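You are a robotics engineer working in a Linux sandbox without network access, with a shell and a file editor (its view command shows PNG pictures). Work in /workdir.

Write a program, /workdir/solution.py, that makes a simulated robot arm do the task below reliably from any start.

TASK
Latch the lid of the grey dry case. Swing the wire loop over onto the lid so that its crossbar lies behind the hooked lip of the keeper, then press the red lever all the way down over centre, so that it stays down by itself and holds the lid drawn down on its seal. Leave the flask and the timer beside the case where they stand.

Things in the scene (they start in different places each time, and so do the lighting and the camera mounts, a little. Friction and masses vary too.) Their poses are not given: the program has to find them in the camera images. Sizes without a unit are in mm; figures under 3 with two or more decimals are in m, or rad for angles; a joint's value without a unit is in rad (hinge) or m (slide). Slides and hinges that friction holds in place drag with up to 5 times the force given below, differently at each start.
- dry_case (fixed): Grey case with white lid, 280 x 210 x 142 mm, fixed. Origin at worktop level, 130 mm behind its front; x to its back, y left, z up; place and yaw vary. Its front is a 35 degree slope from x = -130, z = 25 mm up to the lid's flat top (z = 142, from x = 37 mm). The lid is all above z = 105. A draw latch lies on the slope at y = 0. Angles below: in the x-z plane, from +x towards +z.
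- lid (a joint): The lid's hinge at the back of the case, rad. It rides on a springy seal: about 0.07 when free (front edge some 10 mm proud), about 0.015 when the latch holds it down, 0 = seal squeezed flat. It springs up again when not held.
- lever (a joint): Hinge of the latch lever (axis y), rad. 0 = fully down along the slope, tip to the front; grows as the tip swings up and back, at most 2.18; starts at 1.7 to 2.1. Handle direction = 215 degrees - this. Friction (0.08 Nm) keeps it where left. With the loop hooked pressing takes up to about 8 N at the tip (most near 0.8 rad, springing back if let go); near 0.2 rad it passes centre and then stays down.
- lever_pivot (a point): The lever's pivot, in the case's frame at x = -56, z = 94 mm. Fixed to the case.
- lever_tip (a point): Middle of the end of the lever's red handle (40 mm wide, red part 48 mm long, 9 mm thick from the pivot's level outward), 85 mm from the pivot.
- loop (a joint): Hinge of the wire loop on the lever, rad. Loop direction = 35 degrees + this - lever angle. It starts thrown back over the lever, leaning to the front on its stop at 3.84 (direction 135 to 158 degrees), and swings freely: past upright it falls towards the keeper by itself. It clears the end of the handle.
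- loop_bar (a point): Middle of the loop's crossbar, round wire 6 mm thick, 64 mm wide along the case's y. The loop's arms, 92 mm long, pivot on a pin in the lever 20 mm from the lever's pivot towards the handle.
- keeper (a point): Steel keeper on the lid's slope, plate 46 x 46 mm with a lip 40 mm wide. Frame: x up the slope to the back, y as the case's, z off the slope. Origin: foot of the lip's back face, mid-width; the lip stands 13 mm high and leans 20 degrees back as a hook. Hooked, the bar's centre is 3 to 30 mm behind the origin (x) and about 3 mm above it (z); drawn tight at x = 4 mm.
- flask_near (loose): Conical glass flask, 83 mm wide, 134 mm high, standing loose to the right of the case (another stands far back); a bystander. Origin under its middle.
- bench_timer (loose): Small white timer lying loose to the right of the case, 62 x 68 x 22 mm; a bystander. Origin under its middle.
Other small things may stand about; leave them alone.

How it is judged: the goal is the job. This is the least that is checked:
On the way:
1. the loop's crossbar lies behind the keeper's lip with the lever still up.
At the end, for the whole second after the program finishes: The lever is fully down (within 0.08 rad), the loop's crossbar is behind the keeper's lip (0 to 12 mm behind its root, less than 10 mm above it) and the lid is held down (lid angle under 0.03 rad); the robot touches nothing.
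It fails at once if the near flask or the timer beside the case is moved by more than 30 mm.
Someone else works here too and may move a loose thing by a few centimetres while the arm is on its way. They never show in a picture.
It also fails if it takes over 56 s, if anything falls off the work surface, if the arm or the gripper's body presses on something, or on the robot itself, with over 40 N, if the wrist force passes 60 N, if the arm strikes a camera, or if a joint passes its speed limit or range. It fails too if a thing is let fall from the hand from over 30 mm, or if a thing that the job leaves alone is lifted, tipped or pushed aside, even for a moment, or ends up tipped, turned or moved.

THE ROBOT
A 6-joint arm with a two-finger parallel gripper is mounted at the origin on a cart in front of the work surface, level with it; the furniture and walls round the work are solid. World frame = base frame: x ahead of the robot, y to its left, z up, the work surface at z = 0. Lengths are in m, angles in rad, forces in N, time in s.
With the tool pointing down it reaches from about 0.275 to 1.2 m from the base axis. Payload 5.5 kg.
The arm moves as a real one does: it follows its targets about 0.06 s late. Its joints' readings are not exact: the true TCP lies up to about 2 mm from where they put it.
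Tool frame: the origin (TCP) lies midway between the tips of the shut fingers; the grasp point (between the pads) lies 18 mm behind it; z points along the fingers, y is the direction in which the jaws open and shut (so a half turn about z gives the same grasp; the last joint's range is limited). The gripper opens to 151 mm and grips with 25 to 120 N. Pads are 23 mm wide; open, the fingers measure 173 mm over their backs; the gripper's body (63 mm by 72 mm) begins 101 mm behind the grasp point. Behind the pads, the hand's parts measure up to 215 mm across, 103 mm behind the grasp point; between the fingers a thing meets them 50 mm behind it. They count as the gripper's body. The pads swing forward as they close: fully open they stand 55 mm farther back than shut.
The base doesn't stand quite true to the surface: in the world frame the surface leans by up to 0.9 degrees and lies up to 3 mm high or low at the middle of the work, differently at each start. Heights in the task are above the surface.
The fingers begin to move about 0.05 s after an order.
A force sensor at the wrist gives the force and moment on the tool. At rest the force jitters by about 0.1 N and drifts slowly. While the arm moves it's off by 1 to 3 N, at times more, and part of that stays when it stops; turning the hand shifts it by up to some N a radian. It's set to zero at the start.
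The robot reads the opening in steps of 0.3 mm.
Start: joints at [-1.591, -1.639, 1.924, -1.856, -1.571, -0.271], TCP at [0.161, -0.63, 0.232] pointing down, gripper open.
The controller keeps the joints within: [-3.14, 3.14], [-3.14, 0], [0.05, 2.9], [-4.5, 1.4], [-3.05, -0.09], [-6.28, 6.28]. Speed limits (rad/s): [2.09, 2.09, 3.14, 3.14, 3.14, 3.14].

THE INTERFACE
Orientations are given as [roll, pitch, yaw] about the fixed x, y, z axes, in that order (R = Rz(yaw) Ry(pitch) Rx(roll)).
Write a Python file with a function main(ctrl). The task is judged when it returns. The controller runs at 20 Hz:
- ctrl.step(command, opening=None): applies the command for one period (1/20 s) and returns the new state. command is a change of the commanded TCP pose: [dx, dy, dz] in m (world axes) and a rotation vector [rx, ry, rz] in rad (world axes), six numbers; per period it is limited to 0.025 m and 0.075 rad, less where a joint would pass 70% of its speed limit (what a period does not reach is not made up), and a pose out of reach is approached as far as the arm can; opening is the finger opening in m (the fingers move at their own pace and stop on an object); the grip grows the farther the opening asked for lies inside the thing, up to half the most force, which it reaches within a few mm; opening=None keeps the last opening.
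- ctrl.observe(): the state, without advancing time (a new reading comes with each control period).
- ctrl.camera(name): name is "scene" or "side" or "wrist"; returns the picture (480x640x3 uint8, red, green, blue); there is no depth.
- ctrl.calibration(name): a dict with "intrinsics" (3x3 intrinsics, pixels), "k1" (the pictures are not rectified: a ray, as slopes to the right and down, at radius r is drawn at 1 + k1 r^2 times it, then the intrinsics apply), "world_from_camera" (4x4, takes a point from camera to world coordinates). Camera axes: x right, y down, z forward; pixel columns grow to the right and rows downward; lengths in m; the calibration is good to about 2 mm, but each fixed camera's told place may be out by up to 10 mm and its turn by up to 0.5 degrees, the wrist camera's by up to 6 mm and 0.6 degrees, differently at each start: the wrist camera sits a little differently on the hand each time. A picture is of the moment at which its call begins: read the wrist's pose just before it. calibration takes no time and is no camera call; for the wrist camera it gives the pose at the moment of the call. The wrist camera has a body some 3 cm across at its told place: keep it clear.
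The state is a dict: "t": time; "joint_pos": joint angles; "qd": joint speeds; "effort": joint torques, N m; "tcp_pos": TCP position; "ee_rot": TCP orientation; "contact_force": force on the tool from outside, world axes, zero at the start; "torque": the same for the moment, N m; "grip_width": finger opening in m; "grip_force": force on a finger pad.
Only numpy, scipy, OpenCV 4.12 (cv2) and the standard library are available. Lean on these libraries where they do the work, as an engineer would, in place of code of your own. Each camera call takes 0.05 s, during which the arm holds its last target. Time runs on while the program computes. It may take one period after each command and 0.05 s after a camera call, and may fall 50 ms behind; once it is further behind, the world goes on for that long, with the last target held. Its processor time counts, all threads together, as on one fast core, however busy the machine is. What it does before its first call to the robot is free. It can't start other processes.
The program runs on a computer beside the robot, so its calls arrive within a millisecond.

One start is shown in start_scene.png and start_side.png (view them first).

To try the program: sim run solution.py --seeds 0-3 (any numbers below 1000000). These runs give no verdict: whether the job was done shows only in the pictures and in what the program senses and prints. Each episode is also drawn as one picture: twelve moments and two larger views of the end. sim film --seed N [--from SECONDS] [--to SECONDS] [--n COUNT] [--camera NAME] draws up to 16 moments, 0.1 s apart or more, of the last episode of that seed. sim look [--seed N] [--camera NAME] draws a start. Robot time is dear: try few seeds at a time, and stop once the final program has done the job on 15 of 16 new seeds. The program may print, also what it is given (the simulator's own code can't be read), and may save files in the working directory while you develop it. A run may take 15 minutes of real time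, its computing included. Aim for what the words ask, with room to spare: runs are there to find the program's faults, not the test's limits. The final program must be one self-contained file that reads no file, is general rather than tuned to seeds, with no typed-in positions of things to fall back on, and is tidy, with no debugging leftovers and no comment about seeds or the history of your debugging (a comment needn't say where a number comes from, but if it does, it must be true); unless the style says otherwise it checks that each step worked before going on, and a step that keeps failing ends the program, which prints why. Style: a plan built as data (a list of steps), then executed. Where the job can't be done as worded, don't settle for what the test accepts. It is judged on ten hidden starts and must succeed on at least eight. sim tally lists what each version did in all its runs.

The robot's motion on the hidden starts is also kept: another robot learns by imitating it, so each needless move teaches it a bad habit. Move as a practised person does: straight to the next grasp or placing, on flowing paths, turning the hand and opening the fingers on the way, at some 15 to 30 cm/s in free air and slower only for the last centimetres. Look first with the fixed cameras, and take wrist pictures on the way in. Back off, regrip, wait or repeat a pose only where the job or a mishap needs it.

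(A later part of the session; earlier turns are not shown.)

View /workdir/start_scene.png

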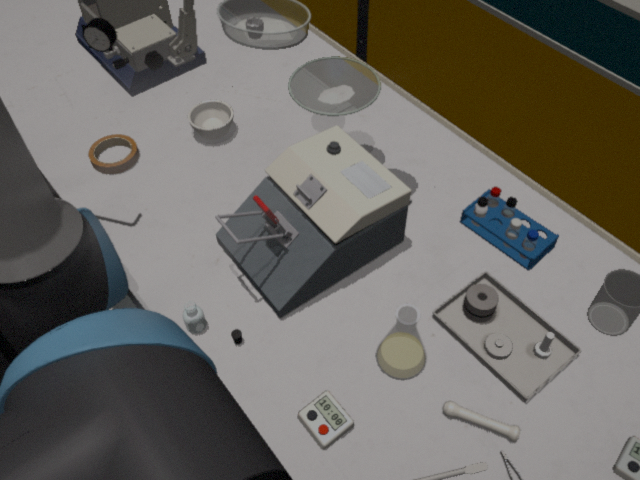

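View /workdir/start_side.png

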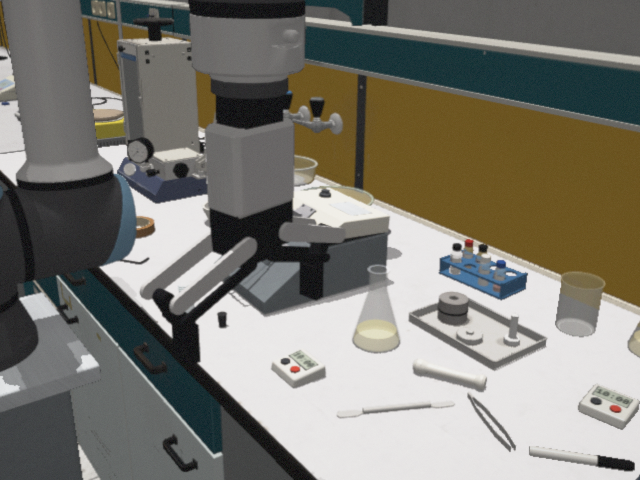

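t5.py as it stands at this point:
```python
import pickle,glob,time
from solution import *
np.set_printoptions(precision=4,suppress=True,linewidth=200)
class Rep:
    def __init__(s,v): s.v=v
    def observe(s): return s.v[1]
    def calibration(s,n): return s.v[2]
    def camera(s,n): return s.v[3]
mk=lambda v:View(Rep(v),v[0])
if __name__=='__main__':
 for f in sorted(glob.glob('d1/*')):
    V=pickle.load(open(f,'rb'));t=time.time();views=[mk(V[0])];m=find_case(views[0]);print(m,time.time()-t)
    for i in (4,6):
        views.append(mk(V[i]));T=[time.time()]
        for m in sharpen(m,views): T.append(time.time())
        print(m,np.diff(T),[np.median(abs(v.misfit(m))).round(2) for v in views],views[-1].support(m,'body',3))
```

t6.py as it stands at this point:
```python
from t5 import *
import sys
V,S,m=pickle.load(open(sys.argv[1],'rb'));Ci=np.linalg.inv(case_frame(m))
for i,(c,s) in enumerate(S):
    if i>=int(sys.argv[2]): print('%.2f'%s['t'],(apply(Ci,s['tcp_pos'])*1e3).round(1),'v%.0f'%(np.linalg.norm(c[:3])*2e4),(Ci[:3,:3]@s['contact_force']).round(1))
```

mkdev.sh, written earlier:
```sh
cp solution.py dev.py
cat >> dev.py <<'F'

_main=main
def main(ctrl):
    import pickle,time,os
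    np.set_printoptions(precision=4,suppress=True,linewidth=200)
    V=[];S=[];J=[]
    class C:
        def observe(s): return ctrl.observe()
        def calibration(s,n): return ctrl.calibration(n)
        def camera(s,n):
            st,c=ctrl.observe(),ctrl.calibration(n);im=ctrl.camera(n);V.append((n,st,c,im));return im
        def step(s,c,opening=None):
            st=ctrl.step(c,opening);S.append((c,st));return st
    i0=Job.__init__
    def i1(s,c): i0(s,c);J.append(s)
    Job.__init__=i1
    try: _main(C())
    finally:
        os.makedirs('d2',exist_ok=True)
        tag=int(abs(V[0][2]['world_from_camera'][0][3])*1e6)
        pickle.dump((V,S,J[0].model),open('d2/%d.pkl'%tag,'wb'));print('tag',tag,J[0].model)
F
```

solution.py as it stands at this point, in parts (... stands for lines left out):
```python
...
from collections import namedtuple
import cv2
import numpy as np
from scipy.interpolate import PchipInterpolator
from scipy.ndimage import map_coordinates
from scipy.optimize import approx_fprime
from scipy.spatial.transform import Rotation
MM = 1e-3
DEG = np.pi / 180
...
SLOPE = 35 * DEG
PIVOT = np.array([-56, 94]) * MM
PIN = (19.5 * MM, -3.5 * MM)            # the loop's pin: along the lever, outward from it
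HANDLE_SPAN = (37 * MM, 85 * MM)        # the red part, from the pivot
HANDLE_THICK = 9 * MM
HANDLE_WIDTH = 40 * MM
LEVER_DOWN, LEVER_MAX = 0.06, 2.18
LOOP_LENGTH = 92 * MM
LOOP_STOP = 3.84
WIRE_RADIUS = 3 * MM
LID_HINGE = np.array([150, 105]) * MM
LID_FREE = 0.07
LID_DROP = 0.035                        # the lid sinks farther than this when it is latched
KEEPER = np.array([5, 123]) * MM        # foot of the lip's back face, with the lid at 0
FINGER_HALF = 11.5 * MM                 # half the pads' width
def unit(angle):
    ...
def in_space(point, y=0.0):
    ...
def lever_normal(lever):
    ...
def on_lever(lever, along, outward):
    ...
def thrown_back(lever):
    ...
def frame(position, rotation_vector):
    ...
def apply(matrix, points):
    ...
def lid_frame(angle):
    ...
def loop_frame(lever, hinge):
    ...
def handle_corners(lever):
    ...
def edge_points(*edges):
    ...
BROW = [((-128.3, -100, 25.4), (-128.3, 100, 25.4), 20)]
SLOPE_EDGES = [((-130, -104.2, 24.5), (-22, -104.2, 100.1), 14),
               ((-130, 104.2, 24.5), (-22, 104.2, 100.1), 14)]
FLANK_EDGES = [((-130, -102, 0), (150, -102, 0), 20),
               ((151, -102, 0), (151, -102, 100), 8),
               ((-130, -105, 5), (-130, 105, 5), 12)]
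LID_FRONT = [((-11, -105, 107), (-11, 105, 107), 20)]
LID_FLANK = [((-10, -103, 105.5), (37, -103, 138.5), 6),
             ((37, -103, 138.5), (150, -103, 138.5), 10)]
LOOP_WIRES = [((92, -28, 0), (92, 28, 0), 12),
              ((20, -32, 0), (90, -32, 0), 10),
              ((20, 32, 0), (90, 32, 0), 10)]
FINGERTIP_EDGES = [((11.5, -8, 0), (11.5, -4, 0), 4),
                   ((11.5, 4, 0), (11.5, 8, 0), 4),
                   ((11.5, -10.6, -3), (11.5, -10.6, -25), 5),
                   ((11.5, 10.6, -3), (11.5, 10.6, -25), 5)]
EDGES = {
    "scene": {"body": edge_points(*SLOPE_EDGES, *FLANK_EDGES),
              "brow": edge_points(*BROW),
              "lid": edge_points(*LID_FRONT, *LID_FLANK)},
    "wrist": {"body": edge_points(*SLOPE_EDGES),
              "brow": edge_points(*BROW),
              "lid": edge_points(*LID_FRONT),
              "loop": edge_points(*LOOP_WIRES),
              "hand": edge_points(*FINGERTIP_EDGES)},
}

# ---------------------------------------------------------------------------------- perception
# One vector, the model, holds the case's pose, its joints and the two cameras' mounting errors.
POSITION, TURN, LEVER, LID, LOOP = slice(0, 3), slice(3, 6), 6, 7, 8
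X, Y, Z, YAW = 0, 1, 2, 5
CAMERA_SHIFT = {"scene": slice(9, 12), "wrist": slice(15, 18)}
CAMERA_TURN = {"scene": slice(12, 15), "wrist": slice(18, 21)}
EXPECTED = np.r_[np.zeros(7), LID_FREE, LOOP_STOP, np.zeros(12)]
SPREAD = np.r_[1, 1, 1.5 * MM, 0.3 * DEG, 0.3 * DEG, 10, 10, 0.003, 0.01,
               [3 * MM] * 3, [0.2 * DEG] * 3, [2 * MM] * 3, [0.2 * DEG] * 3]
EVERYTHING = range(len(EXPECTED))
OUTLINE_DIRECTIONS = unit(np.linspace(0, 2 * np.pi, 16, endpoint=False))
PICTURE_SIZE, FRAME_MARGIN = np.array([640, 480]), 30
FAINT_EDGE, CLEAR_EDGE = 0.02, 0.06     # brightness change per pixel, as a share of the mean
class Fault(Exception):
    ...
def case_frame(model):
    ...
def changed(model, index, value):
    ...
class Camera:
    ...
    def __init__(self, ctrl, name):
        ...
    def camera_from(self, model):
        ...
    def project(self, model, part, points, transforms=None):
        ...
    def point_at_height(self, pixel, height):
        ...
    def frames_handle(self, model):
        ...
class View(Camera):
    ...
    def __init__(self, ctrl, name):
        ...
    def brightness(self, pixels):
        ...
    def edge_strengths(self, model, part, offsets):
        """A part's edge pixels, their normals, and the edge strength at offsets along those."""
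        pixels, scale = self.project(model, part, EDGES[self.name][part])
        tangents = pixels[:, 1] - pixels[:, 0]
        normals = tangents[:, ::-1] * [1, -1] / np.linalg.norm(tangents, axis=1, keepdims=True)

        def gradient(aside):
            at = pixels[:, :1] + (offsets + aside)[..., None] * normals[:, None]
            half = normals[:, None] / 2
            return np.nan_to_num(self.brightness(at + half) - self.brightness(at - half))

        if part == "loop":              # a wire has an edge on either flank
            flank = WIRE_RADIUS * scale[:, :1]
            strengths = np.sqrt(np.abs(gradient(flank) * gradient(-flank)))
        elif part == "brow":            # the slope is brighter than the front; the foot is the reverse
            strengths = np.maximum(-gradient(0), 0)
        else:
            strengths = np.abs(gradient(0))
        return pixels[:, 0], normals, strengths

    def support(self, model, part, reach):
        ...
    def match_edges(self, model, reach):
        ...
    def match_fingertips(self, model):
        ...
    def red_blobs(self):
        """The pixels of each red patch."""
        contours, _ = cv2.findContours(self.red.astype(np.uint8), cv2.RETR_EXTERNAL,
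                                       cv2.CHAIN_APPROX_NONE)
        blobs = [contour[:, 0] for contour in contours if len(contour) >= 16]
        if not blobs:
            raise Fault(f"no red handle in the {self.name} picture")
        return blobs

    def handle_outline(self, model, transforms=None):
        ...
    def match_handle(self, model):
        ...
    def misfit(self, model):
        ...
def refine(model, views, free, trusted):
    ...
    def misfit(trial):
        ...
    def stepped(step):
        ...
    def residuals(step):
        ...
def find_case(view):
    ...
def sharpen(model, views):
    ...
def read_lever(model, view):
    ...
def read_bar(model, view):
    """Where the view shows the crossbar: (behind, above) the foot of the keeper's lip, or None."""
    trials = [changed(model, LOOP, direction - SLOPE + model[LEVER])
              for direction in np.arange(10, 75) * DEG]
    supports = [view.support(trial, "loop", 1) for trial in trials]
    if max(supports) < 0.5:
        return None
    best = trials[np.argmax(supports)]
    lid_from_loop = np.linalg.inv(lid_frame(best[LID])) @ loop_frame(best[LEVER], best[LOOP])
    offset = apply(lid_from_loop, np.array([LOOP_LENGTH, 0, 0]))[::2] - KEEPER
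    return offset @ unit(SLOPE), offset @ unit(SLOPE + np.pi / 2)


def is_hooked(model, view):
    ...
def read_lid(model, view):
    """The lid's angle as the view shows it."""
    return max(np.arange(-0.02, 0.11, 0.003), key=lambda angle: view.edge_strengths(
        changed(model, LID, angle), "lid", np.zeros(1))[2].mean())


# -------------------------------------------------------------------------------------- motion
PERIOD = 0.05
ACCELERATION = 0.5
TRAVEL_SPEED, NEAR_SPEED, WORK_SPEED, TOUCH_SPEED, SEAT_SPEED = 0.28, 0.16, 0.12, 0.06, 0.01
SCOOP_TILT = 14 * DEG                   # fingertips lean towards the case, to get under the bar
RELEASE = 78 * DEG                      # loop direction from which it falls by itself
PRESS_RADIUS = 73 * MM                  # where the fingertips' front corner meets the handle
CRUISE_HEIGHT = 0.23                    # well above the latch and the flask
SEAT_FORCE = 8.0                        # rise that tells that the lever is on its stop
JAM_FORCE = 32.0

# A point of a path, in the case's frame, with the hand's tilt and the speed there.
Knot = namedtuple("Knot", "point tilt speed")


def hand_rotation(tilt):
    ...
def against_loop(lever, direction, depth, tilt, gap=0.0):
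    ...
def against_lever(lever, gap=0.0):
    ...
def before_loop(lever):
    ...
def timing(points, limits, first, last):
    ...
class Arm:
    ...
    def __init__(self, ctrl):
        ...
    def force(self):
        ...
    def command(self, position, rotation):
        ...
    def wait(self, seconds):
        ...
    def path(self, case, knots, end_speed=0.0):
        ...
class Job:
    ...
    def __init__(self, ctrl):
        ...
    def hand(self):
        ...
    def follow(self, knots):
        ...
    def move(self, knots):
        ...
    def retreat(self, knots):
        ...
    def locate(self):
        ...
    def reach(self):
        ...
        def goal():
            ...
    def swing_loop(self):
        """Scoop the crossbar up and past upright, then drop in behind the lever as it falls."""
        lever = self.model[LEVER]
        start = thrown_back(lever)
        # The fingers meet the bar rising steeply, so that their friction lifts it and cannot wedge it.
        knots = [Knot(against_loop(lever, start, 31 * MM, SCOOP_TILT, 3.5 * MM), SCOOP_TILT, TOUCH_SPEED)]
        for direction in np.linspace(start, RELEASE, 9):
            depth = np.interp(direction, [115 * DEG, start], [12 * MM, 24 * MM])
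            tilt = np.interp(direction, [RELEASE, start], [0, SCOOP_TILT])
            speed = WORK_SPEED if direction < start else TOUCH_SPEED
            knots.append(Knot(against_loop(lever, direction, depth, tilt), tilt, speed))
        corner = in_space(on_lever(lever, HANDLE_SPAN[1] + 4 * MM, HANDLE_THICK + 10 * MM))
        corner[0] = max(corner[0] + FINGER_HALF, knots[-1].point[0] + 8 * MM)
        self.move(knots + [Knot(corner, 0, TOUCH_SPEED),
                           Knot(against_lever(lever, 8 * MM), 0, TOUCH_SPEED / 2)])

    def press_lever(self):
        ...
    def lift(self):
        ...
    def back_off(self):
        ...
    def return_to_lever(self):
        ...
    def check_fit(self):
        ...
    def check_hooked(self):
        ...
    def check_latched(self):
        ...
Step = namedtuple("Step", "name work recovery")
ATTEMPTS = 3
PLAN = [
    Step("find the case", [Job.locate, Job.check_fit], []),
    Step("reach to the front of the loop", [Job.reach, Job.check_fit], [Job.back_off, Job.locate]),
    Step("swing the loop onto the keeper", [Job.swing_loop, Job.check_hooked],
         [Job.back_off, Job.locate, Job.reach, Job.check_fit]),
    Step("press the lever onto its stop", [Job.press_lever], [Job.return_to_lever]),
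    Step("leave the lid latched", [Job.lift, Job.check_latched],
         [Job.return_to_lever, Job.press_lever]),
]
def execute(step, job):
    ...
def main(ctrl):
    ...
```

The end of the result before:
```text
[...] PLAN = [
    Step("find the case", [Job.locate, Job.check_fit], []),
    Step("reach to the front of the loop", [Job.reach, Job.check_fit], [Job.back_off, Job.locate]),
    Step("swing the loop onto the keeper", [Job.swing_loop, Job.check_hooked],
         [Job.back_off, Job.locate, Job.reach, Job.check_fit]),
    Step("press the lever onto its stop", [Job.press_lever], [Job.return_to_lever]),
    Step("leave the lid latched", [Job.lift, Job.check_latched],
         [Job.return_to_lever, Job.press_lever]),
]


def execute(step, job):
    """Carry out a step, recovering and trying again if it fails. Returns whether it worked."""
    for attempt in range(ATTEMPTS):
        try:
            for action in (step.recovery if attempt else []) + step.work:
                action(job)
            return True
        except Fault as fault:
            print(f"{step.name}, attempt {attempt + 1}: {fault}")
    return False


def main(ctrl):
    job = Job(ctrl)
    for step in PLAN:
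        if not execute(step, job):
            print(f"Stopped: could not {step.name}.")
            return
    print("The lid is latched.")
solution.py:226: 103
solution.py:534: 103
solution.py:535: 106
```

```bash
cd /workdir; python3 - <<'E'
s=open('solution.py').read()
def R(a,b):
    global s
    assert a in s,a
    s=s.replace(a,b)
R("# the slope is brighter than the front; the foot is the reverse","# told from the case's foot by being brighter above")
R("The pixels of each red patch.","The border pixels of each red patch.")
R('''        # The fingers meet the bar rising steeply, so that their friction lifts it and cannot wedge it.
        knots = [Knot(against_loop(lever, start, 31 * MM, SCOOP_TILT, 3.5 * MM), SCOOP_TILT, TOUCH_SPEED)]
''','''        # The fingers rise steeply as they meet the bar, so that their friction helps to lift it.
        near = against_loop(lever, start, 31 * MM, SCOOP_TILT, gap=3.5 * MM)
        knots = [Knot(near, SCOOP_TILT, TOUCH_SPEED)]
''')
R("ACCELERATION = 0.5\n","ACCELERATION = 0.5                      # m/s^2; the speeds are in m/s\n")
R("JAM_FORCE = 32.0","JAM_FORCE = 32.0                        # far more than the latch takes")
R("EXPECTED = np.r_","# EXPECTED and SPREAD say what is known of each entry beforehand; the case may stand anywhere.\nEXPECTED = np.r_")
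open('solution.py','w').write(s)
E
cat > t12.py <<'E'
from t5 import *
seen=set()
for f in glob.glob('d2*/*'):
    if f.split('/')[1] in seen: continue
    seen.add(f.split('/')[1]);v=mk(pickle.load(open(f,'rb'))[0][0]);out=[]
    for blob in v.red_blobs():
        G=[]
        for lever in np.linspace(1.7,2.1,5):
            h=handle_corners(lever).mean(0);p=v.point_at_height(blob.mean(0),h[2])
            G+=[v.support(changed(EXPECTED,[X,Y,YAW,LEVER],[*(p[:2]-h[0]*unit(y)),y,lever]),'body',3) for y in np.arange(-48,49,4)*DEG]
        out.append((round(float(max(G)),2),len(blob)))
    print(f,sorted(out)[::-1])
E
python3 t12.py; sim run solution.py --seeds 100-107
```

```text
d2/138023.pkl [(0.99, 62), (0.44, 25), (0.28, 24)]
d2/160165.pkl [(1.0, 68), (0.42, 24), (0.36, 22)]
d2b/135511.pkl [(0.99, 52), (0.43, 17), (0.18, 24), (0.02, 16)]
d2b/148499.pkl [(1.0, 65), (0.54, 24), (0.48, 22), (0.03, 27)]
d2b/176127.pkl [(0.96, 53), (0.43, 23), (0.24, 24), (0.02, 19)]
d2b/165920.pkl [(1.0, 61), (0.43, 24), (0.42, 23)]
d2b/148130.pkl [(1.0, 57), (0.44, 24), (0.37, 21)]
d2b/185586.pkl [(1.0, 64), (0.42, 23), (0.38, 21)]
d2old/157097.pkl [(1.0, 62), (0.57, 25), (0.34, 19)]
d2old/186113.pkl [(1.0, 63), (0.41, 26), (0.19, 26)]
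d2c/152938.pkl [(0.99, 61), (0.5, 24), (0.25, 24)]
d2c/149154.pkl [(1.0, 65), (0.41, 21), (0.39, 21)]
seed 100: ran (15.3 s, 0.05 s of it while the program computed)
  peaks (forces smoothed over 0.04 s; joint_speed as a share of its limit): {'wrist_N': 11.75, 'joint_speed': 0.38}
  printed:
    swing the loop onto the keeper, attempt 1: the crossbar is not seen behind the keeper's lip
    The lid is latched.
seed 101: ran (9.9 s, 0.05 s of it while the program computed)
  peaks (forces smoothed over 0.04 s; joint_speed as a share of its limit): {'wrist_N': 17.41, 'joint_speed': 0.22}
  printed:
    The lid is latched.
seed 102: ran (9.7 s, 0.05 s of it while the program computed)
  peaks (forces smoothed over 0.04 s; joint_speed as a share of its limit): {'wrist_N': 13.32, 'joint_speed': 0.3}
  printed:
    The lid is latched.
seed 103: ran (9.65 s)
  peaks (forces smoothed over 0.04 s; joint_speed as a share of its limit): {'wrist_N': 13.51, 'joint_speed': 0.25}
  printed:
    The lid is latched.
seed 104: ran (9.85 s)
  peaks (forces smoothed over 0.04 s; joint_speed as a share of its limit): {'wrist_N': 19.68, 'joint_speed': 0.38}
  printed:
    The lid is latched.
seed 105: ran (10.05 s, 0.05 s of it while the program computed)
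  peaks (forces smoothed over 0.04 s; joint_speed as a share of its limit): {'wrist_N': 21.97, 'joint_speed': 0.29}
  printed:
    The lid is latched.
seed 106: ran (9.65 s, 0.05 s of it while the program computed)
  peaks (forces smoothed over 0.04 s; joint_speed as a share of its limit): {'wrist_N': 11.01, 'joint_speed': 0.23}
  printed:
    The lid is latched.
seed 107: ran (9.6 s)
  peaks (forces smoothed over 0.04 s; joint_speed as a share of its limit): {'wrist_N': 11.31, 'joint_speed': 0.22}
  printed:
    The lid is latched.
seed 100 drawn, picture: /workdir/pics/film_34_100.png
seed 101 drawn, picture: /workdir/pics/film_34_101.png
seed 102 drawn, picture: /workdir/pics/film_34_102.png
seed 103 drawn, picture: /workdir/pics/film_34_103.png
seed 104 drawn, picture: /workdir/pics/film_34_104.png
seed 105 drawn, picture: /workdir/pics/film_34_105.png
seed 106 drawn, picture: /workdir/pics/film_34_106.png
seed 107 drawn, picture: /workdir/pics/film_34_107.png
8 run
```

```bash
cd /workdir; sh mkdev.sh; rm d2/*; sim run dev.py --seeds 100 | grep -v drawn; cat > t13.py <<'E'
from t5 import *
V,S,_=pickle.load(open(glob.glob('d2/*')[0],'rb'));views=[mk(V[0])];m=find_case(views[0])
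for i in (1,2):
    views.append(mk(V[i]))
    for m in sharpen(m,views): pass
print(m)
for v in V[3:9]:
    if v[0]=='wrist':
        w=mk(v);print(v[1]['t'],read_bar(m,w),np.array([w.support(changed(m,LOOP,d*DEG-SLOPE+m[LEVER]),'loop',1) for d in range(14,34)]).round(2))
O=[]
for i in (2,3,7,-3):
    w=mk(V[i]);im=cv2.resize(((V[i][3][...,::-1]/255.)**.6*255).astype(np.uint8),None,fx=2,fy=2)
    for p in w.project(m if i==2 else changed(m,LOOP,23*DEG-SLOPE+m[LEVER]),'loop',EDGES['wrist']['loop'][:,0])[0]: cv2.circle(im,tuple((p*2+1).astype(int)),2,(0,255,0),-1)
    O.append(im[:700,200:1000])
cv2.imwrite('m.png',np.vstack([np.hstack(O[:2]),np.hstack(O[2:])]))
E
python3 t13.py; python3 t6.py d2/*.pkl 62 | head -52
```

View /workdir/m.png

```text
seed 100: ran (15.3 s, 0.05 s of it while the program computed)
  peaks (forces smoothed over 0.04 s; joint_speed as a share of its limit): {'wrist_N': 11.75, 'joint_speed': 0.38}
  printed:
    swing the loop onto the keeper, attempt 1: the crossbar is not seen behind the keeper's lip
    The lid is latched.
    tag 174310 [ 0.6104 -0.023  -0.0002 -0.004   0.0056 -0.3231  2.0917  0.069   3.853  -0.0033  0.0021  0.0009 -0.0025 -0.0033 -0.0024  0.0015 -0.0037  0.0003  0.     -0.0016 -0.0004]
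1 run
[ 0.6111 -0.0198 -0.0011 -0.0062  0.0127 -0.3168  2.0814  0.0705  3.8516 -0.0034  0.0008  0.0014 -0.0016 -0.0041 -0.0039  0.0018 -0.0027 -0.001   0.004  -0.0032 -0.0078]
5.6 None [0.35 0.35 0.33 0.28 0.27 0.23 0.24 0.3  0.37 0.42 0.43 0.37 0.28 0.32 0.34 0.36 0.38 0.34 0.32 0.29]
5.75 None [0.35 0.34 0.32 0.27 0.25 0.21 0.24 0.28 0.33 0.41 0.42 0.36 0.27 0.31 0.33 0.34 0.36 0.33 0.3  0.29]
5.9 None [0.35 0.34 0.33 0.27 0.25 0.23 0.24 0.29 0.33 0.39 0.41 0.36 0.28 0.31 0.33 0.34 0.36 0.33 0.31 0.28]
6.05 None [0.36 0.34 0.32 0.27 0.24 0.22 0.24 0.29 0.35 0.41 0.43 0.38 0.29 0.31 0.31 0.33 0.36 0.33 0.3  0.28]
6.2 None [0.35 0.34 0.33 0.27 0.24 0.22 0.24 0.29 0.34 0.41 0.43 0.37 0.29 0.31 0.32 0.34 0.37 0.34 0.31 0.29]
3.35 [-151.2  -18.7  163.1] v119 [ 1.4  4.  -0.2]
3.40 [-150.6  -14.7  158.6] v108 [2.1 3.6 1.4]
3.45 [-149.9  -11.3  154.5] v98 [1.9 2.6 0.5]
3.50 [-149.1   -8.2  150.7] v90 [1.8 3.  0.7]
3.55 [-148.4   -5.5  147.1] v82 [1.8 2.7 1. ]
3.60 [-147.6   -3.1  143.9] v75 [0.9 2.4 1.8]
3.65 [-147.    -1.   140.9] v68 [1.5 2.1 1.5]
3.70 [-146.3    1.   138.1] v62 [1.  2.3 1.4]
3.75 [-145.6    2.4  136. ] v60 [-0.8  3.5 -1.6]
3.80 [-143.8    2.8  136.2] v60 [ 0.4  3.2 -0.2]
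3.85 [-141.1    2.9  137.9] v60 [1.4 2.6 0.5]
3.90 [-138.7    2.9  140.2] v60 [1.  2.8 1. ]
3.95 [-137.     2.9  142.7] v60 [2.  3.  0.6]
4.00 [-136.     2.9  145.6] v60 [1.4 2.5 0.8]
4.05 [-135.4    2.9  148.5] v61 [1.5 3.1 0.7]
4.10 [-134.6    2.9  151.4] v73 [-0.   3.  -0.2]
4.15 [-133.2    3.   154.5] v90 [-0.3  2.9  0.2]
4.20 [-131.     3.   158.3] v111 [-0.   3.4 -0.3]
4.25 [-128.     3.   162.9] v120 [1.1 2.8 0.6]
4.30 [-124.4    3.   167.8] v120 [0.9 2.8 1.5]
4.35 [-120.6    3.1  172.7] v120 [1.4 3.4 1.9]
4.40 [-116.7    3.1  177.2] v119 [1.  2.5 1. ]
4.45 [-112.3    3.1  181.3] v119 [0.6 3.2 1.4]
4.50 [-107.2    3.2  184.5] v120 [1.5 3.6 0.5]
4.55 [-101.7    3.2  186.8] v120 [1.2 2.2 0.4]
4.60 [-96.    3.3 188.7] v119 [ 1.   2.1 -0.4]
4.65 [-90.2   3.3 190.1] v120 [ 1.5  2.2 -0. ]
4.70 [-84.3   3.3 191.2] v119 [1.1 2.5 0.1]
4.75 [-78.4   3.4 191.8] v120 [1.5 2.8 0.5]
4.80 [-72.4   3.4 192. ] v120 [1.1 3.2 1.3]
4.85 [-66.5   3.5 191.9] v119 [0.9 3.  2.3]
4.90 [-60.5   3.5 191.4] v119 [3.1 2.7 1. ]
4.95 [-54.4   3.4 190.5] v110 [2.4 3.2 0.3]
5.00 [-49.    3.5 189.5] v99 [1.4 2.8 0.1]
5.05 [-44.2   3.5 188.5] v89 [ 1.3  2.4 -0.3]
5.10 [-40.    3.6 187.5] v78 [ 1.6  2.3 -0.7]
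5.15 [-36.4   3.6 186.2] v54 [2.3 2.5 0.6]
5.20 [-34.2   3.6 184.7] v42 [2.6 2.7 0.3]
5.25 [-33.5   3.6 182.6] v52 [1.6 1.9 0.3]
5.30 [-33.5   3.6 180.2] v47 [1.2 2.  0.2]
5.35 [-33.7   3.6 177.7] v43 [0.7 2.4 0.2]
5.40 [-33.8   3.6 175.5] v40 [ 0.8  2.3 -0.4]
5.45 [-33.9   3.6 173.5] v37 [1.6 2.6 0.2]
5.50 [-34.    3.6 171.7] v34 [1.  2.5 0.1]
5.55 [-34.1   3.6 169.9] v31 [1.  2.4 0.1]
5.60 [-34.2   3.6 168.5] v13 [ 1.3  1.9 -0.4]
5.70 [-34.3   3.6 167.5] v0 [1.4 2.4 0.1]
5.75 [-34.2   3.6 167.6] v0 [1.4 2.4 0.3]
5.85 [-34.2   3.6 167.7] v0 [1.3 2.5 0.2]
5.90 [-34.2   3.6 167.7] v0 [1.5 2.4 0.1]
6.00 [-34.1   3.6 167.7] v0 [1.4 2.4 0.2]
6.05 [-34.1   3.6 167.7] v0 [1.3 2.4 0.2]
Exception ignored on flushing sys.stdout:
BrokenPipeError: [Errno 32] Broken pipe
```

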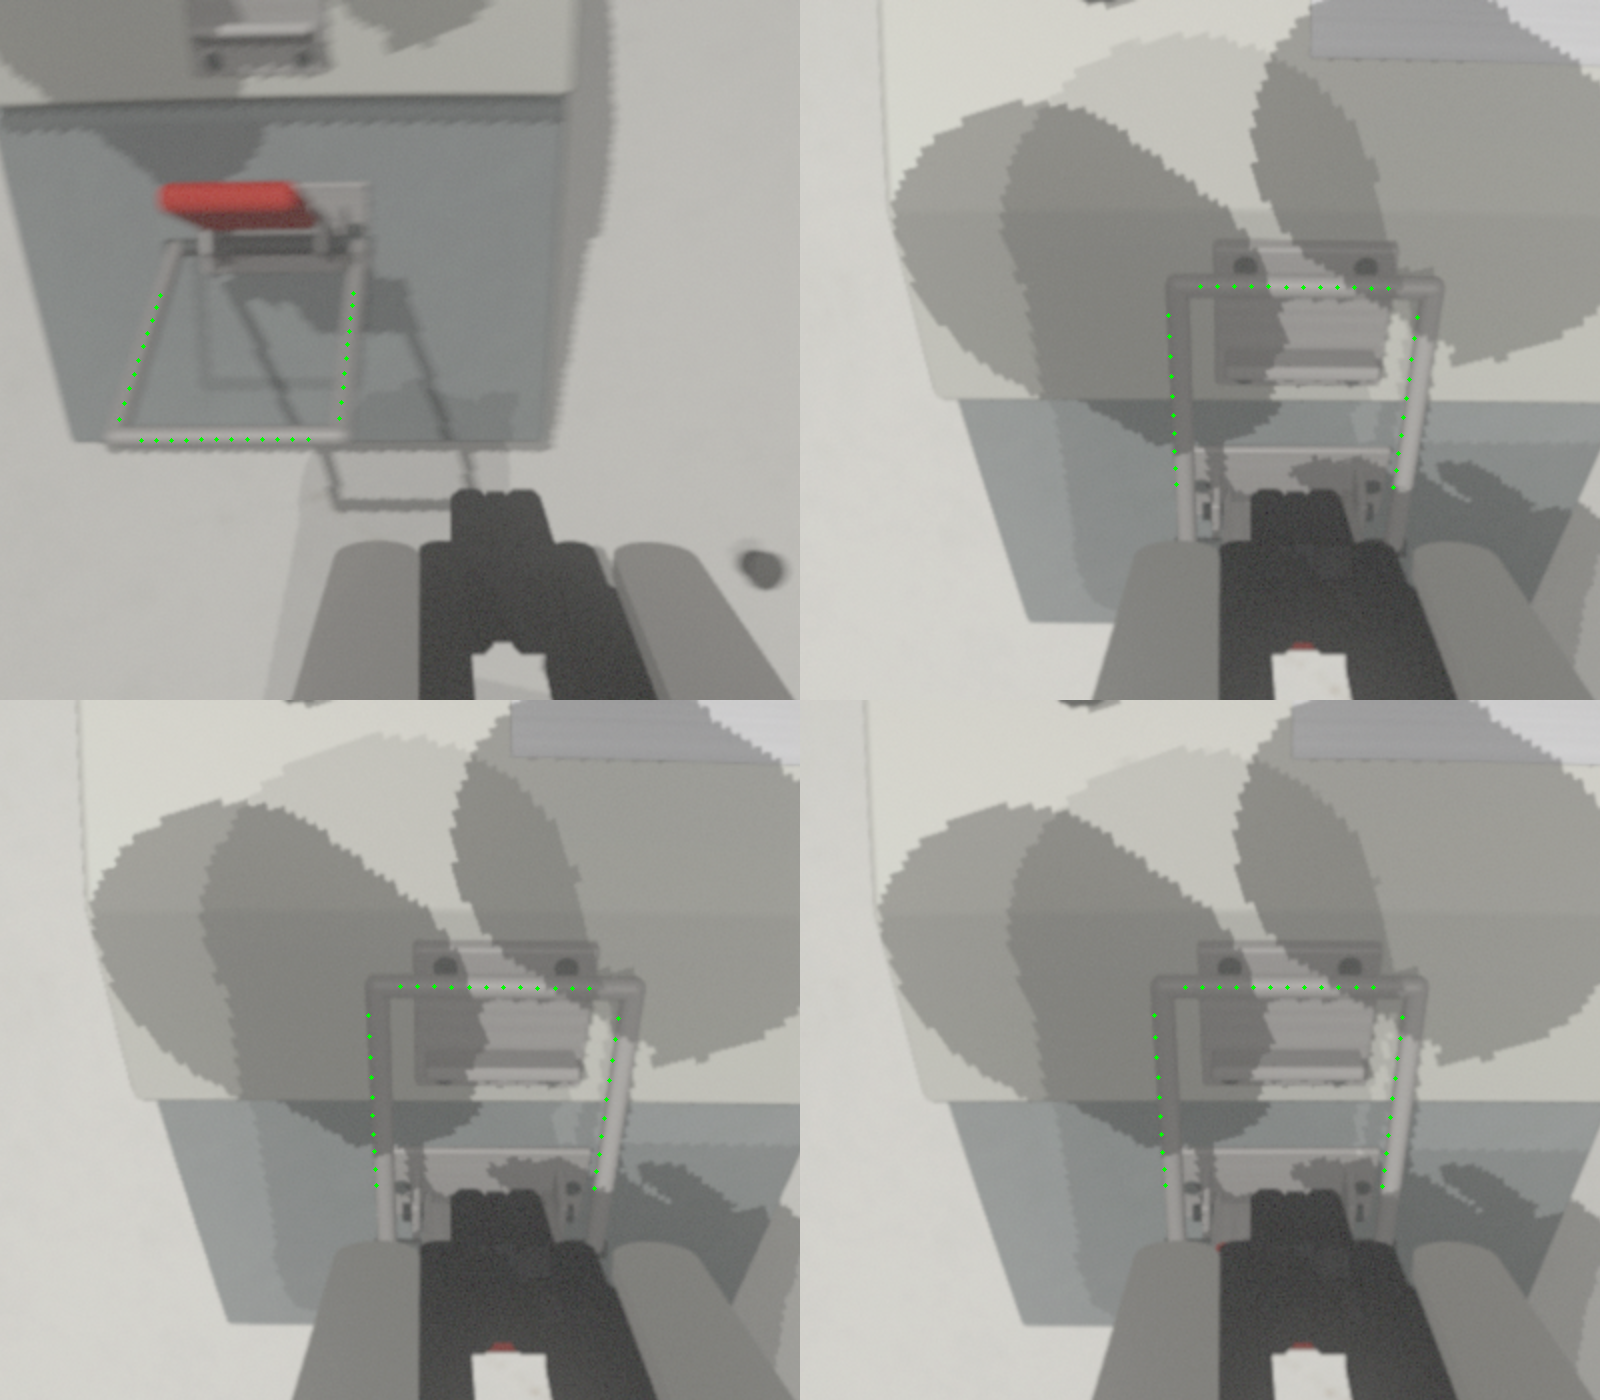

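```bash
cd /workdir; mkdir -p d2d; mv d2/* d2d; cp dev.py inj.py; cat >> inj.py <<'E'
def sw(s):
    l=s.model[LEVER]
    s.move([Knot(before_loop(l)+[0,0,.08],.1,.15),Knot(against_lever(l,.012)+[0,0,.05],0,.15),Knot(against_lever(l,.008),0,.05)])
    View(s.ctrl,'wrist')
PLAN[2].work[:]=[sw];del PLAN[3:]
E
sim run inj.py --seeds 100,5,8,2 | grep seed | grep ran; mkdir -p dneg; mv d2/* dneg
cat > t14.py <<'E'
from t5 import *
import solution as M
for f in sorted(glob.glob('d2[bcd]/*'))+sorted(glob.glob('dneg/*')):
    V,S,_=pickle.load(open(f,'rb'))
    if V[1][0]=='scene' or len(V)==5: continue
    views=[mk(V[0])];m=find_case(views[0])
    for i in (1,2):
        views.append(mk(V[i]))
        for m in sharpen(m,views): pass
    w=mk(V[3]);D=np.arange(14,36);Y_=np.arange(-6,6.1,1);C=case_frame(m)
    St=np.array([[w.edge_strengths(changed(changed(m,LOOP,d*DEG-SLOPE+m[LEVER]),POSITION,m[:3]+C[:3,1]*y*MM),'loop',np.arange(-1,2.))[2].max(1) for y in Y_] for d in D])
    out=[]
    for c in (.06,.04,.025):
        s=np.minimum(St/c,1).mean(2);i,j=np.unravel_index(s.argmax(),s.shape);out.append('%.2f d%d y%+d'%(s.max(),D[i],Y_[j]))
    s=np.minimum(St/.04,1);arms=np.minimum(s[...,12:22].mean(2),s[...,22:].mean(2))
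    print(f,out,'weaker arm %.2f'%arms.max(),'median %.3f'%np.median(St,axis=2).max())
E
python3 t14.py
```

```text
seed 100: ran (7.6 s, 0.05 s of it while the program computed)
seed 5: ran (7.6 s)
seed 8: ran (7.65 s)
seed 2: ran (7.35 s, 0.05 s of it while the program computed)
d2b/135511.pkl ['0.79 d21 y+1', '0.90 d20 y+1', '0.98 d21 y+1'] weaker arm 0.83 median 0.059
d2b/148499.pkl ['0.88 d23 y+0', '0.95 d24 y+0', '0.98 d21 y+0'] weaker arm 0.84 median 0.068
d2b/176127.pkl ['0.81 d21 y+1', '0.94 d21 y+1', '0.99 d20 y+1'] weaker arm 0.86 median 0.054
d2b/185586.pkl ['0.96 d24 y+0', '1.00 d21 y-1', '1.00 d21 y-1'] weaker arm 1.00 median 0.068
d2c/148130.pkl ['0.78 d21 y+0', '0.91 d19 y+0', '0.98 d24 y+0'] weaker arm 0.85 median 0.052
d2c/149154.pkl ['0.89 d20 y-1', '1.00 d22 y+0', '1.00 d15 y-1'] weaker arm 1.00 median 0.065
d2c/152938.pkl ['0.82 d21 y+0', '0.96 d23 y+0', '1.00 d23 y+0'] weaker arm 0.91 median 0.051
d2c/160165.pkl ['0.89 d23 y-2', '0.99 d21 y-1', '1.00 d19 y-2'] weaker arm 0.96 median 0.062
d2c/165920.pkl ['0.92 d22 y+1', '0.98 d20 y+1', '1.00 d20 y+0'] weaker arm 0.94 median 0.062
d2c/186113.pkl ['0.85 d22 y+0', '1.00 d22 y+0', '1.00 d19 y-1'] weaker arm 0.99 median 0.052
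d2d/174310.pkl ['0.72 d23 y-3', '0.88 d23 y-2', '0.93 d23 y-2'] weaker arm 0.87 median 0.047
dneg/148499.pkl ['0.30 d35 y-6', '0.41 d35 y-6', '0.54 d35 y-5'] weaker arm 0.27 median 0.013
dneg/149154.pkl ['0.26 d35 y-6', '0.33 d35 y-6', '0.45 d35 y-6'] weaker arm 0.16 median 0.008
dneg/165920.pkl ['0.34 d34 y-5', '0.46 d34 y-4', '0.51 d33 y-5'] weaker arm 0.15 median 0.010
dneg/174310.pkl ['0.26 d15 y+3', '0.35 d15 y+3', '0.46 d15 y+3'] weaker arm 0.16 median 0.010
```

```bash
cd /workdir; python3 - <<'E'
s=open('solution.py').read()
a='''    trials = [changed(model, LOOP, direction - SLOPE + model[LEVER])
              for direction in np.arange(10, 75) * DEG]
'''
b='''    sideways = case_frame(model)[:3, 1]     # the model may be a few millimetres off this way
    shifted = [changed(model, POSITION, model[POSITION] + shift * sideways)
               for shift in np.linspace(-4.5, 4.5, 7) * MM]
    trials = [changed(trial, LOOP, direction - SLOPE + model[LEVER])
              for trial in shifted for direction in np.arange(15, 45, 1.5) * DEG]
'''
assert a in s
open('solution.py','w').write(s.replace(a,b))
E
python3 - <<'E'
from t5 import *
for f in sorted(glob.glob('d2[bcd]/*'))+sorted(glob.glob('dneg/*'))+['d2old/186113.pkl']:
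    V,S,m=pickle.load(open(f,'rb'))
    if V[1][0]=='scene' or len(V)==5: continue
    if 'old' in f: m[LEVER]=1.83
    else:
      views=[mk(V[0])];m=find_case(views[0])
      for i in (1,2):
        views.append(mk(V[i]))
        for m in sharpen(m,views): pass
    w=mk(V[3]);t=time.time();print(f,is_hooked(m,w),'%.3f s'%(time.time()-t),np.array(read_bar(m,w) or 0)*1e3)
E
sim run solution.py --seeds 200-207 | grep -v printed
```

```text
d2b/135511.pkl True 0.020 s [17.267   5.0455]
d2b/148499.pkl True 0.020 s [19.4914  4.8388]
d2b/176127.pkl True 0.020 s [19.2244  2.3351]
d2b/185586.pkl True 0.020 s [22.8777  6.4988]
d2c/148130.pkl True 0.020 s [14.7983  0.4254]
d2c/149154.pkl True 0.020 s [21.1266  2.0062]
d2c/152938.pkl True 0.020 s [18.9517  4.8948]
d2c/160165.pkl True 0.019 s [20.5595  4.7443]
d2c/165920.pkl True 0.020 s [15.207   4.8984]
d2c/186113.pkl True 0.020 s [17.3522  4.9119]
d2d/174310.pkl True 0.020 s [22.6126  6.6182]
dneg/148499.pkl False 0.019 s 0.0
dneg/149154.pkl False 0.019 s 0.0
dneg/165920.pkl False 0.019 s 0.0
dneg/174310.pkl False 0.020 s 0.0
d2old/186113.pkl False 0.020 s [16.5406 38.6652]
seed 200: ran (10.05 s, 0.05 s of it while the program computed)
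  peaks (forces smoothed over 0.04 s; joint_speed as a share of its limit): {'wrist_N': 20.68, 'joint_speed': 0.35}
    The lid is latched.
seed 201: ran (9.75 s)
  peaks (forces smoothed over 0.04 s; joint_speed as a share of its limit): {'wrist_N': 15.26, 'joint_speed': 0.23}
    The lid is latched.
seed 202: ran (9.65 s)
  peaks (forces smoothed over 0.04 s; joint_speed as a share of its limit): {'wrist_N': 19.15, 'joint_speed': 0.24}
    The lid is latched.
seed 203: ran (9.55 s)
  peaks (forces smoothed over 0.04 s; joint_speed as a share of its limit): {'wrist_N': 11.54, 'joint_speed': 0.27}
    The lid is latched.
seed 204: ran (10.0 s, 0.05 s of it while the program computed)
  peaks (forces smoothed over 0.04 s; joint_speed as a share of its limit): {'wrist_N': 17.08, 'joint_speed': 0.37}
    The lid is latched.
seed 205: ran (9.7 s)
  peaks (forces smoothed over 0.04 s; joint_speed as a share of its limit): {'wrist_N': 17.66, 'joint_speed': 0.27}
    The lid is latched.
seed 206: ran (9.85 s)
  peaks (forces smoothed over 0.04 s; joint_speed as a share of its limit): {'wrist_N': 9.48, 'joint_speed': 0.27}
    The lid is latched.
seed 207: ran (9.7 s)
  peaks (forces smoothed over 0.04 s; joint_speed as a share of its limit): {'wrist_N': 15.13, 'joint_speed': 0.24}
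    The lid is latched.
seed 200 drawn, picture: /workdir/pics/film_47_200.png
seed 201 drawn, picture: /workdir/pics/film_47_201.png
seed 202 drawn, picture: /workdir/pics/film_47_202.png
seed 203 drawn, picture: /workdir/pics/film_47_203.png
seed 204 drawn, picture: /workdir/pics/film_47_204.png
seed 205 drawn, picture: /workdir/pics/film_47_205.png
seed 206 drawn, picture: /workdir/pics/film_47_206.png
seed 207 drawn, picture: /workdir/pics/film_47_207.png
8 run
```

```bash
cd /workdir; sim run solution.py --seeds 208-215 | grep -v -e printed -e drawn; python3 -c "
import cv2,glob,numpy as np
I=[cv2.imread(glob.glob(f'pics/film_*_{s}.png')[0])[675:] for s in range(200,216)]
I=[np.hstack([a[0:300,130:480],a[110:410,700:1050]]) for a in I]
cv2.imwrite('m.png',np.vstack([np.hstack(I[i:i+3]+[np.zeros_like(I[0])]*(3-len(I[i:i+3]))) for i in range(0,16,3)]))"; sim film --seed 203 --from 3.2 --to 8.2 --n 16 --camera side; sim tally; cp $(ls -t pics/part_*|head -1) m2.png
```

View /workdir/m.png

View /workdir/m2.png

```text
seed 208: ran (10.0 s, 0.05 s of it while the program computed)
  peaks (forces smoothed over 0.04 s; joint_speed as a share of its limit): {'wrist_N': 14.5, 'joint_speed': 0.24}
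    The lid is latched.
seed 209: ran (10.0 s)
  peaks (forces smoothed over 0.04 s; joint_speed as a share of its limit): {'wrist_N': 19.01, 'joint_speed': 0.47}
    The lid is latched.
seed 210: ran (10.17 s, 0.07 s of it while the program computed)
  peaks (forces smoothed over 0.04 s; joint_speed as a share of its limit): {'wrist_N': 19.13, 'joint_speed': 0.21}
    The lid is latched.
seed 211: ran (9.6 s)
  peaks (forces smoothed over 0.04 s; joint_speed as a share of its limit): {'wrist_N': 11.26, 'joint_speed': 0.24}
    The lid is latched.
seed 212: ran (9.65 s)
  peaks (forces smoothed over 0.04 s; joint_speed as a share of its limit): {'wrist_N': 12.5, 'joint_speed': 0.24}
    The lid is latched.
seed 213: ran (9.8 s)
  peaks (forces smoothed over 0.04 s; joint_speed as a share of its limit): {'wrist_N': 20.88, 'joint_speed': 0.27}
    The lid is latched.
seed 214: ran (9.5 s)
  peaks (forces smoothed over 0.04 s; joint_speed as a share of its limit): {'wrist_N': 12.78, 'joint_speed': 0.25}
    The lid is latched.
seed 215: ran (9.75 s, 0.05 s of it while the program computed)
  peaks (forces smoothed over 0.04 s; joint_speed as a share of its limit): {'wrist_N': 20.34, 'joint_speed': 0.22}
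    The lid is latched.
8 run
picture: /workdir/pics/part_1_203.png
version 1, p0.py: 1 runs, on seeds 0; peak wrist force 0 N, highest fall 0 mm, largest shift of a thing to be left alone 0 mm
version 2, p0.py: 7 runs, on seeds 1-7; peak wrist force 0 N, highest fall 0 mm, largest shift of a thing to be left alone 0 mm
version 3, p1.py: 2 runs, on seeds 0-1; peak wrist force 7 N, highest fall 0 mm, largest shift of a thing to be left alone 0 mm
version 4, dev.py: 2 runs, on seeds 0-1; peak wrist force 38 N, highest fall 0 mm, largest shift of a thing to be left alone 0 mm
version 5, dev.py: 6 runs, on seeds 2-7; peak wrist force 21 N, highest fall 0 mm, largest shift of a thing to be left alone 1 mm
version 6, dev.py: 6 runs, on seeds 1,3,5,8-10; peak wrist force 18 N, highest fall 0 mm, largest shift of a thing to be left alone 1 mm
version 7, inj.py: 2 runs, on seeds 9,11; peak wrist force 20 N, highest fall 0 mm, largest shift of a thing to be left alone 0 mm
version 8, solution.py: 8 runs, on seeds 100-107; peak wrist force 22 N, highest fall 0 mm, largest shift of a thing to be left alone 1 mm
version 9, dev.py: 1 runs, on seeds 100; peak wrist force 12 N, highest fall 0 mm, largest shift of a thing to be left alone 1 mm
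version 10, inj.py: 4 runs, on seeds 2,5,8,100; peak wrist force 5 N, highest fall 0 mm, largest shift of a thing to be left alone 1 mm
version 11, solution.py as it stands: 16 runs, on seeds 200-215; peak wrist force 21 N, highest fall 0 mm, largest shift of a thing to be left alone 1 mm
```

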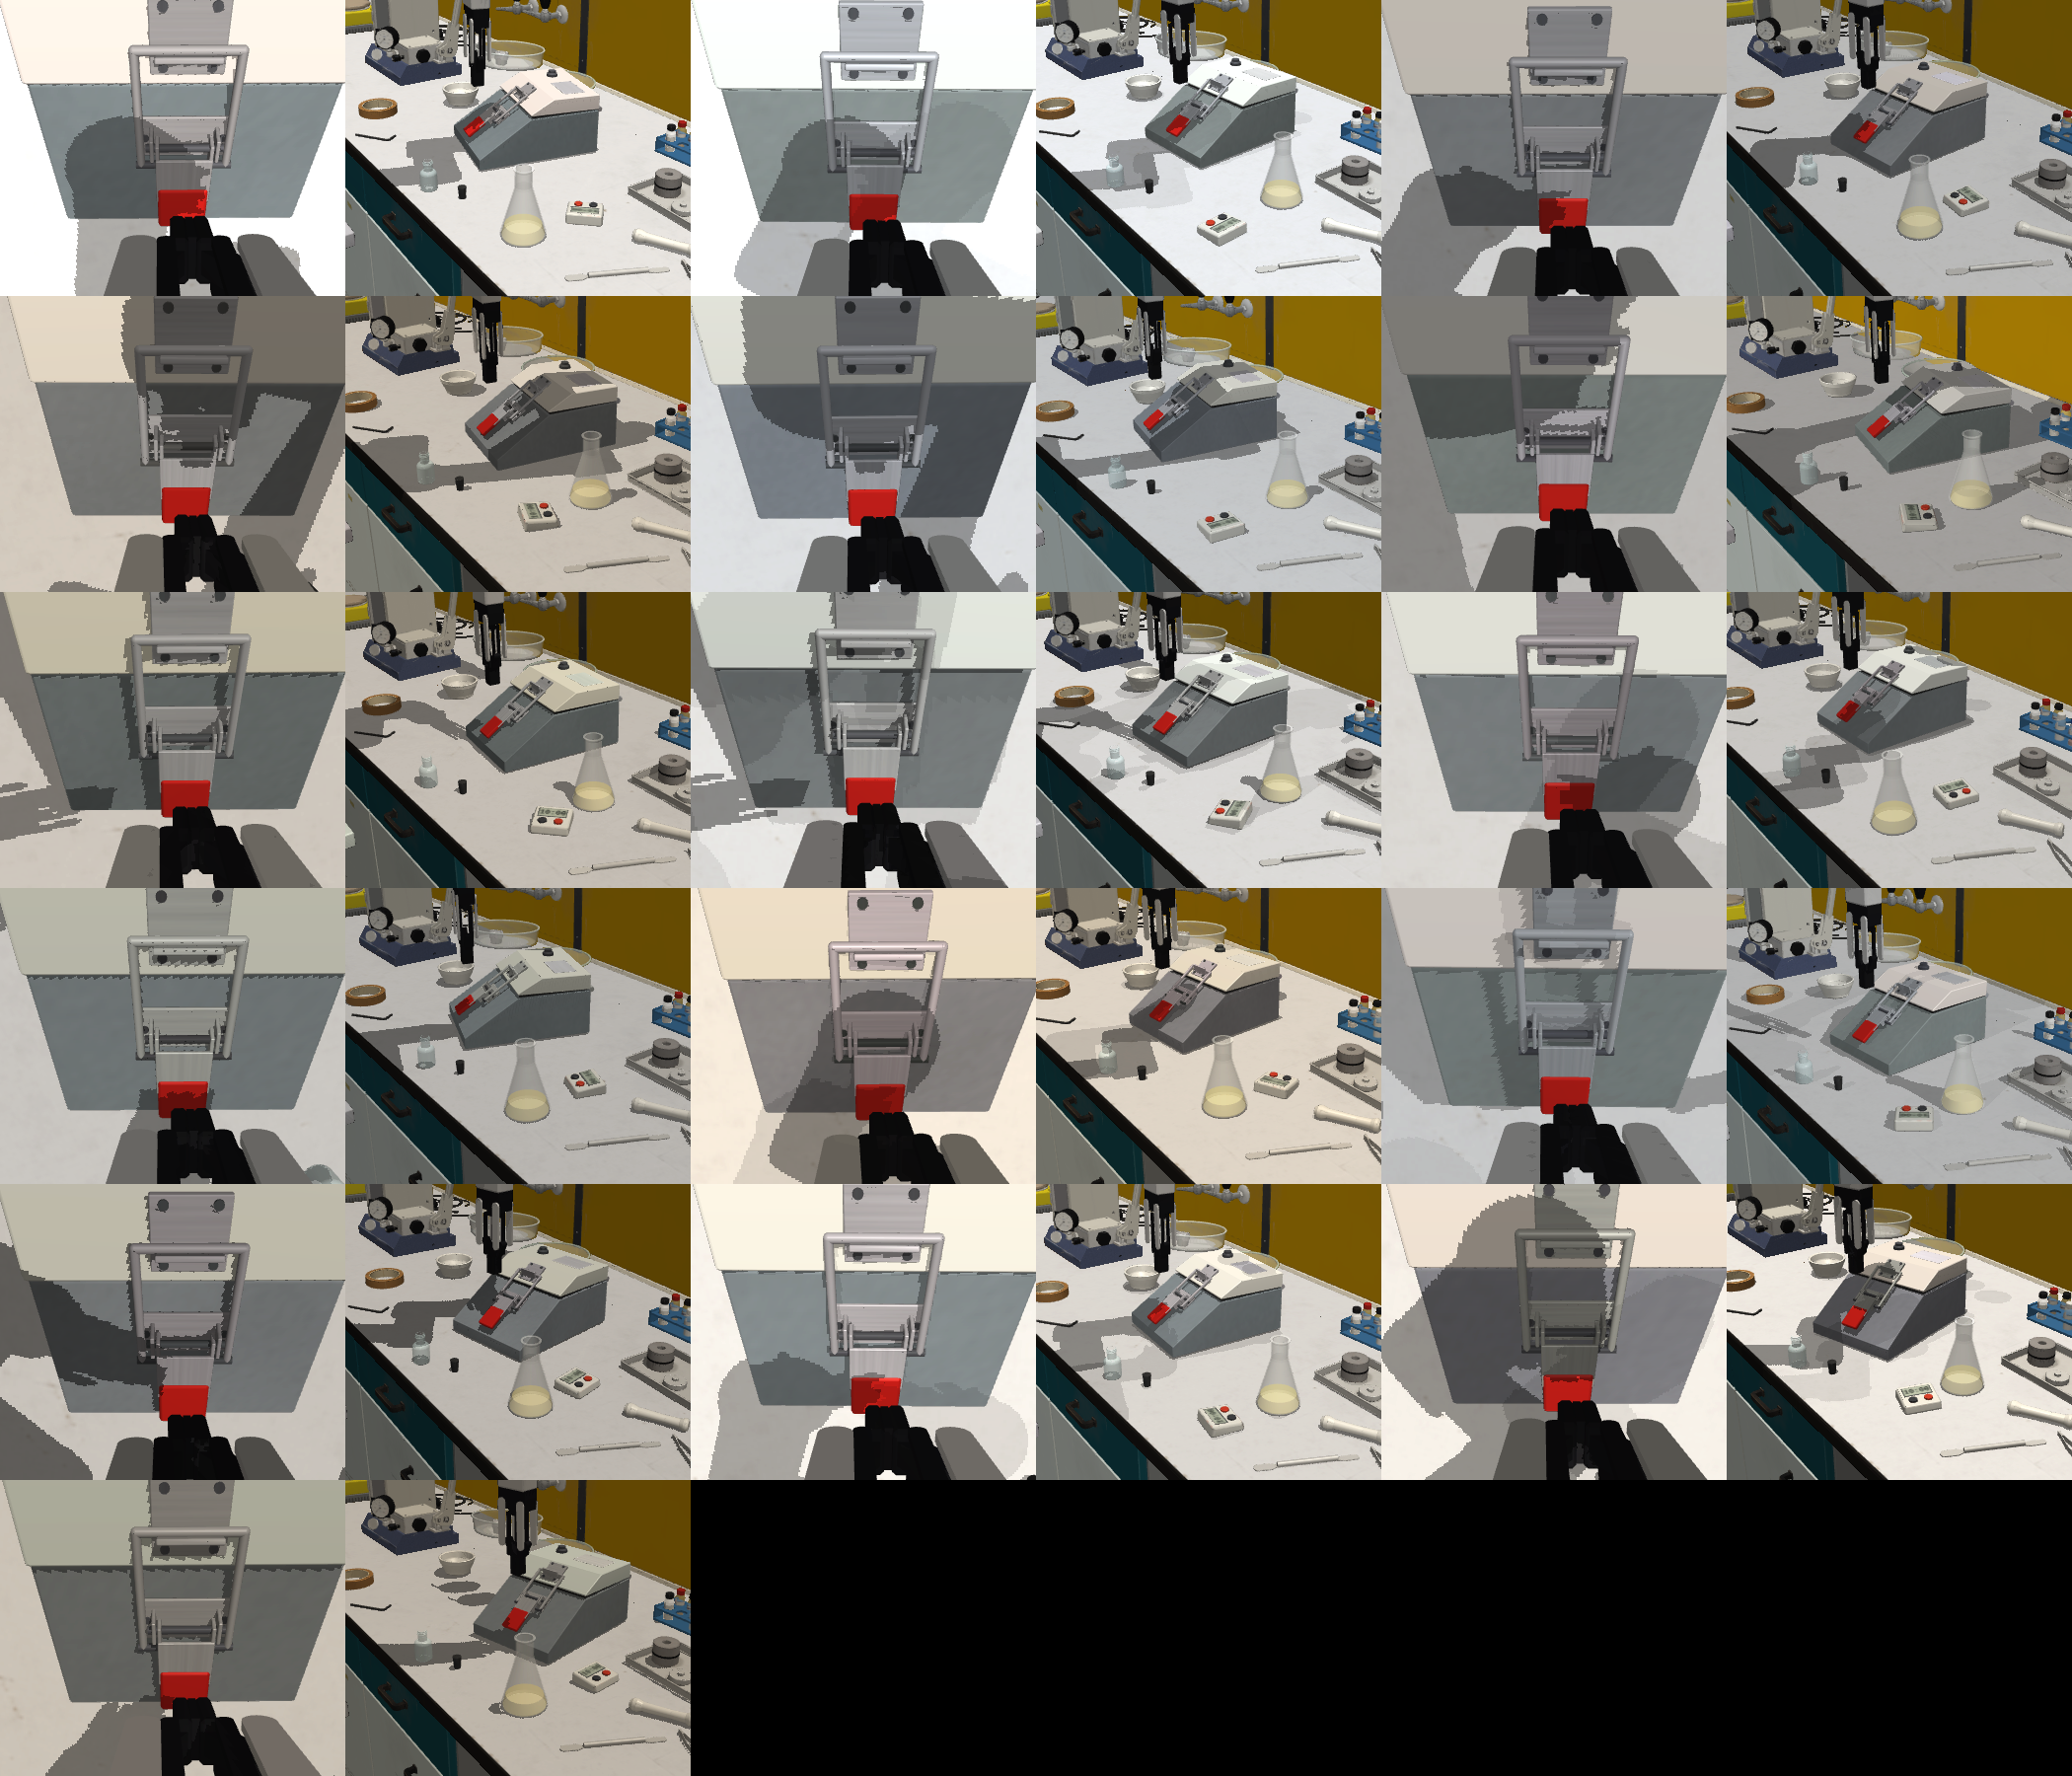

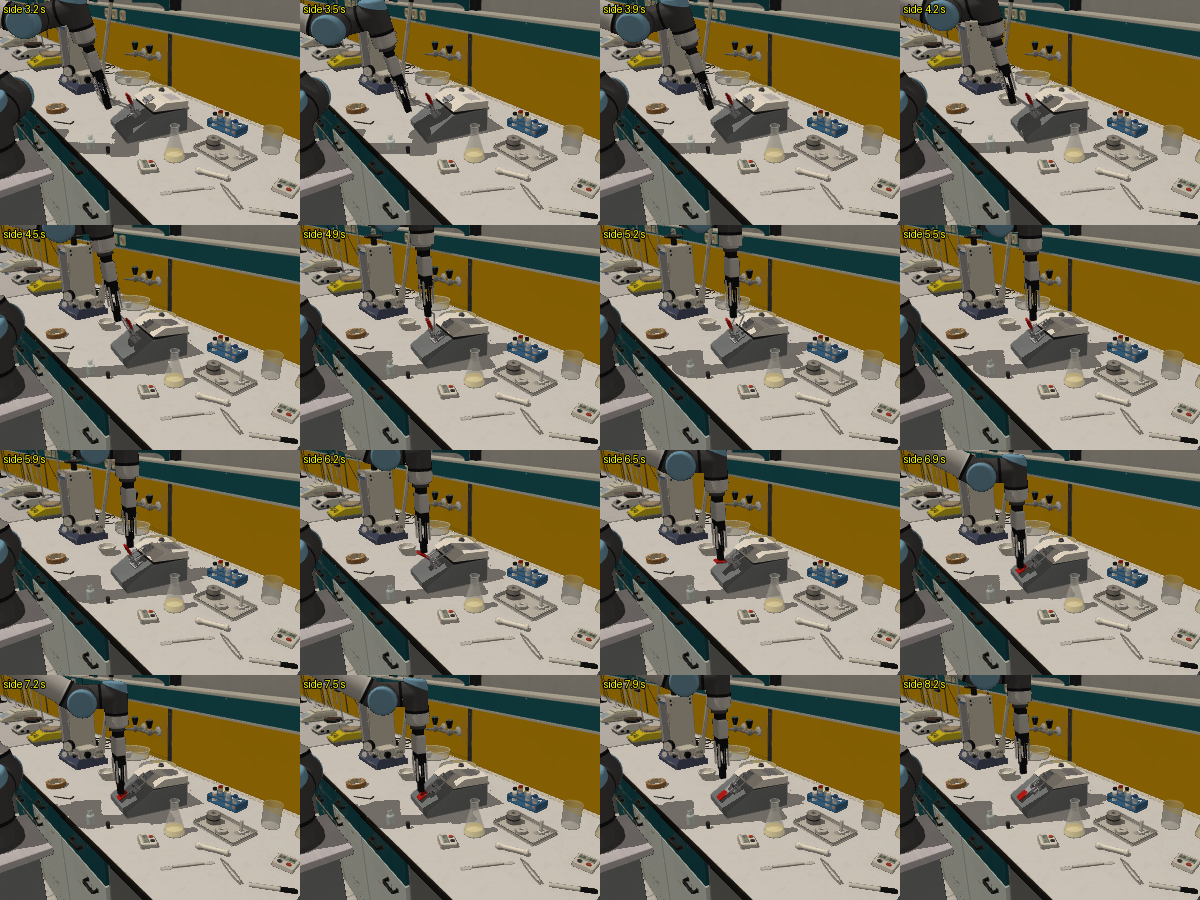

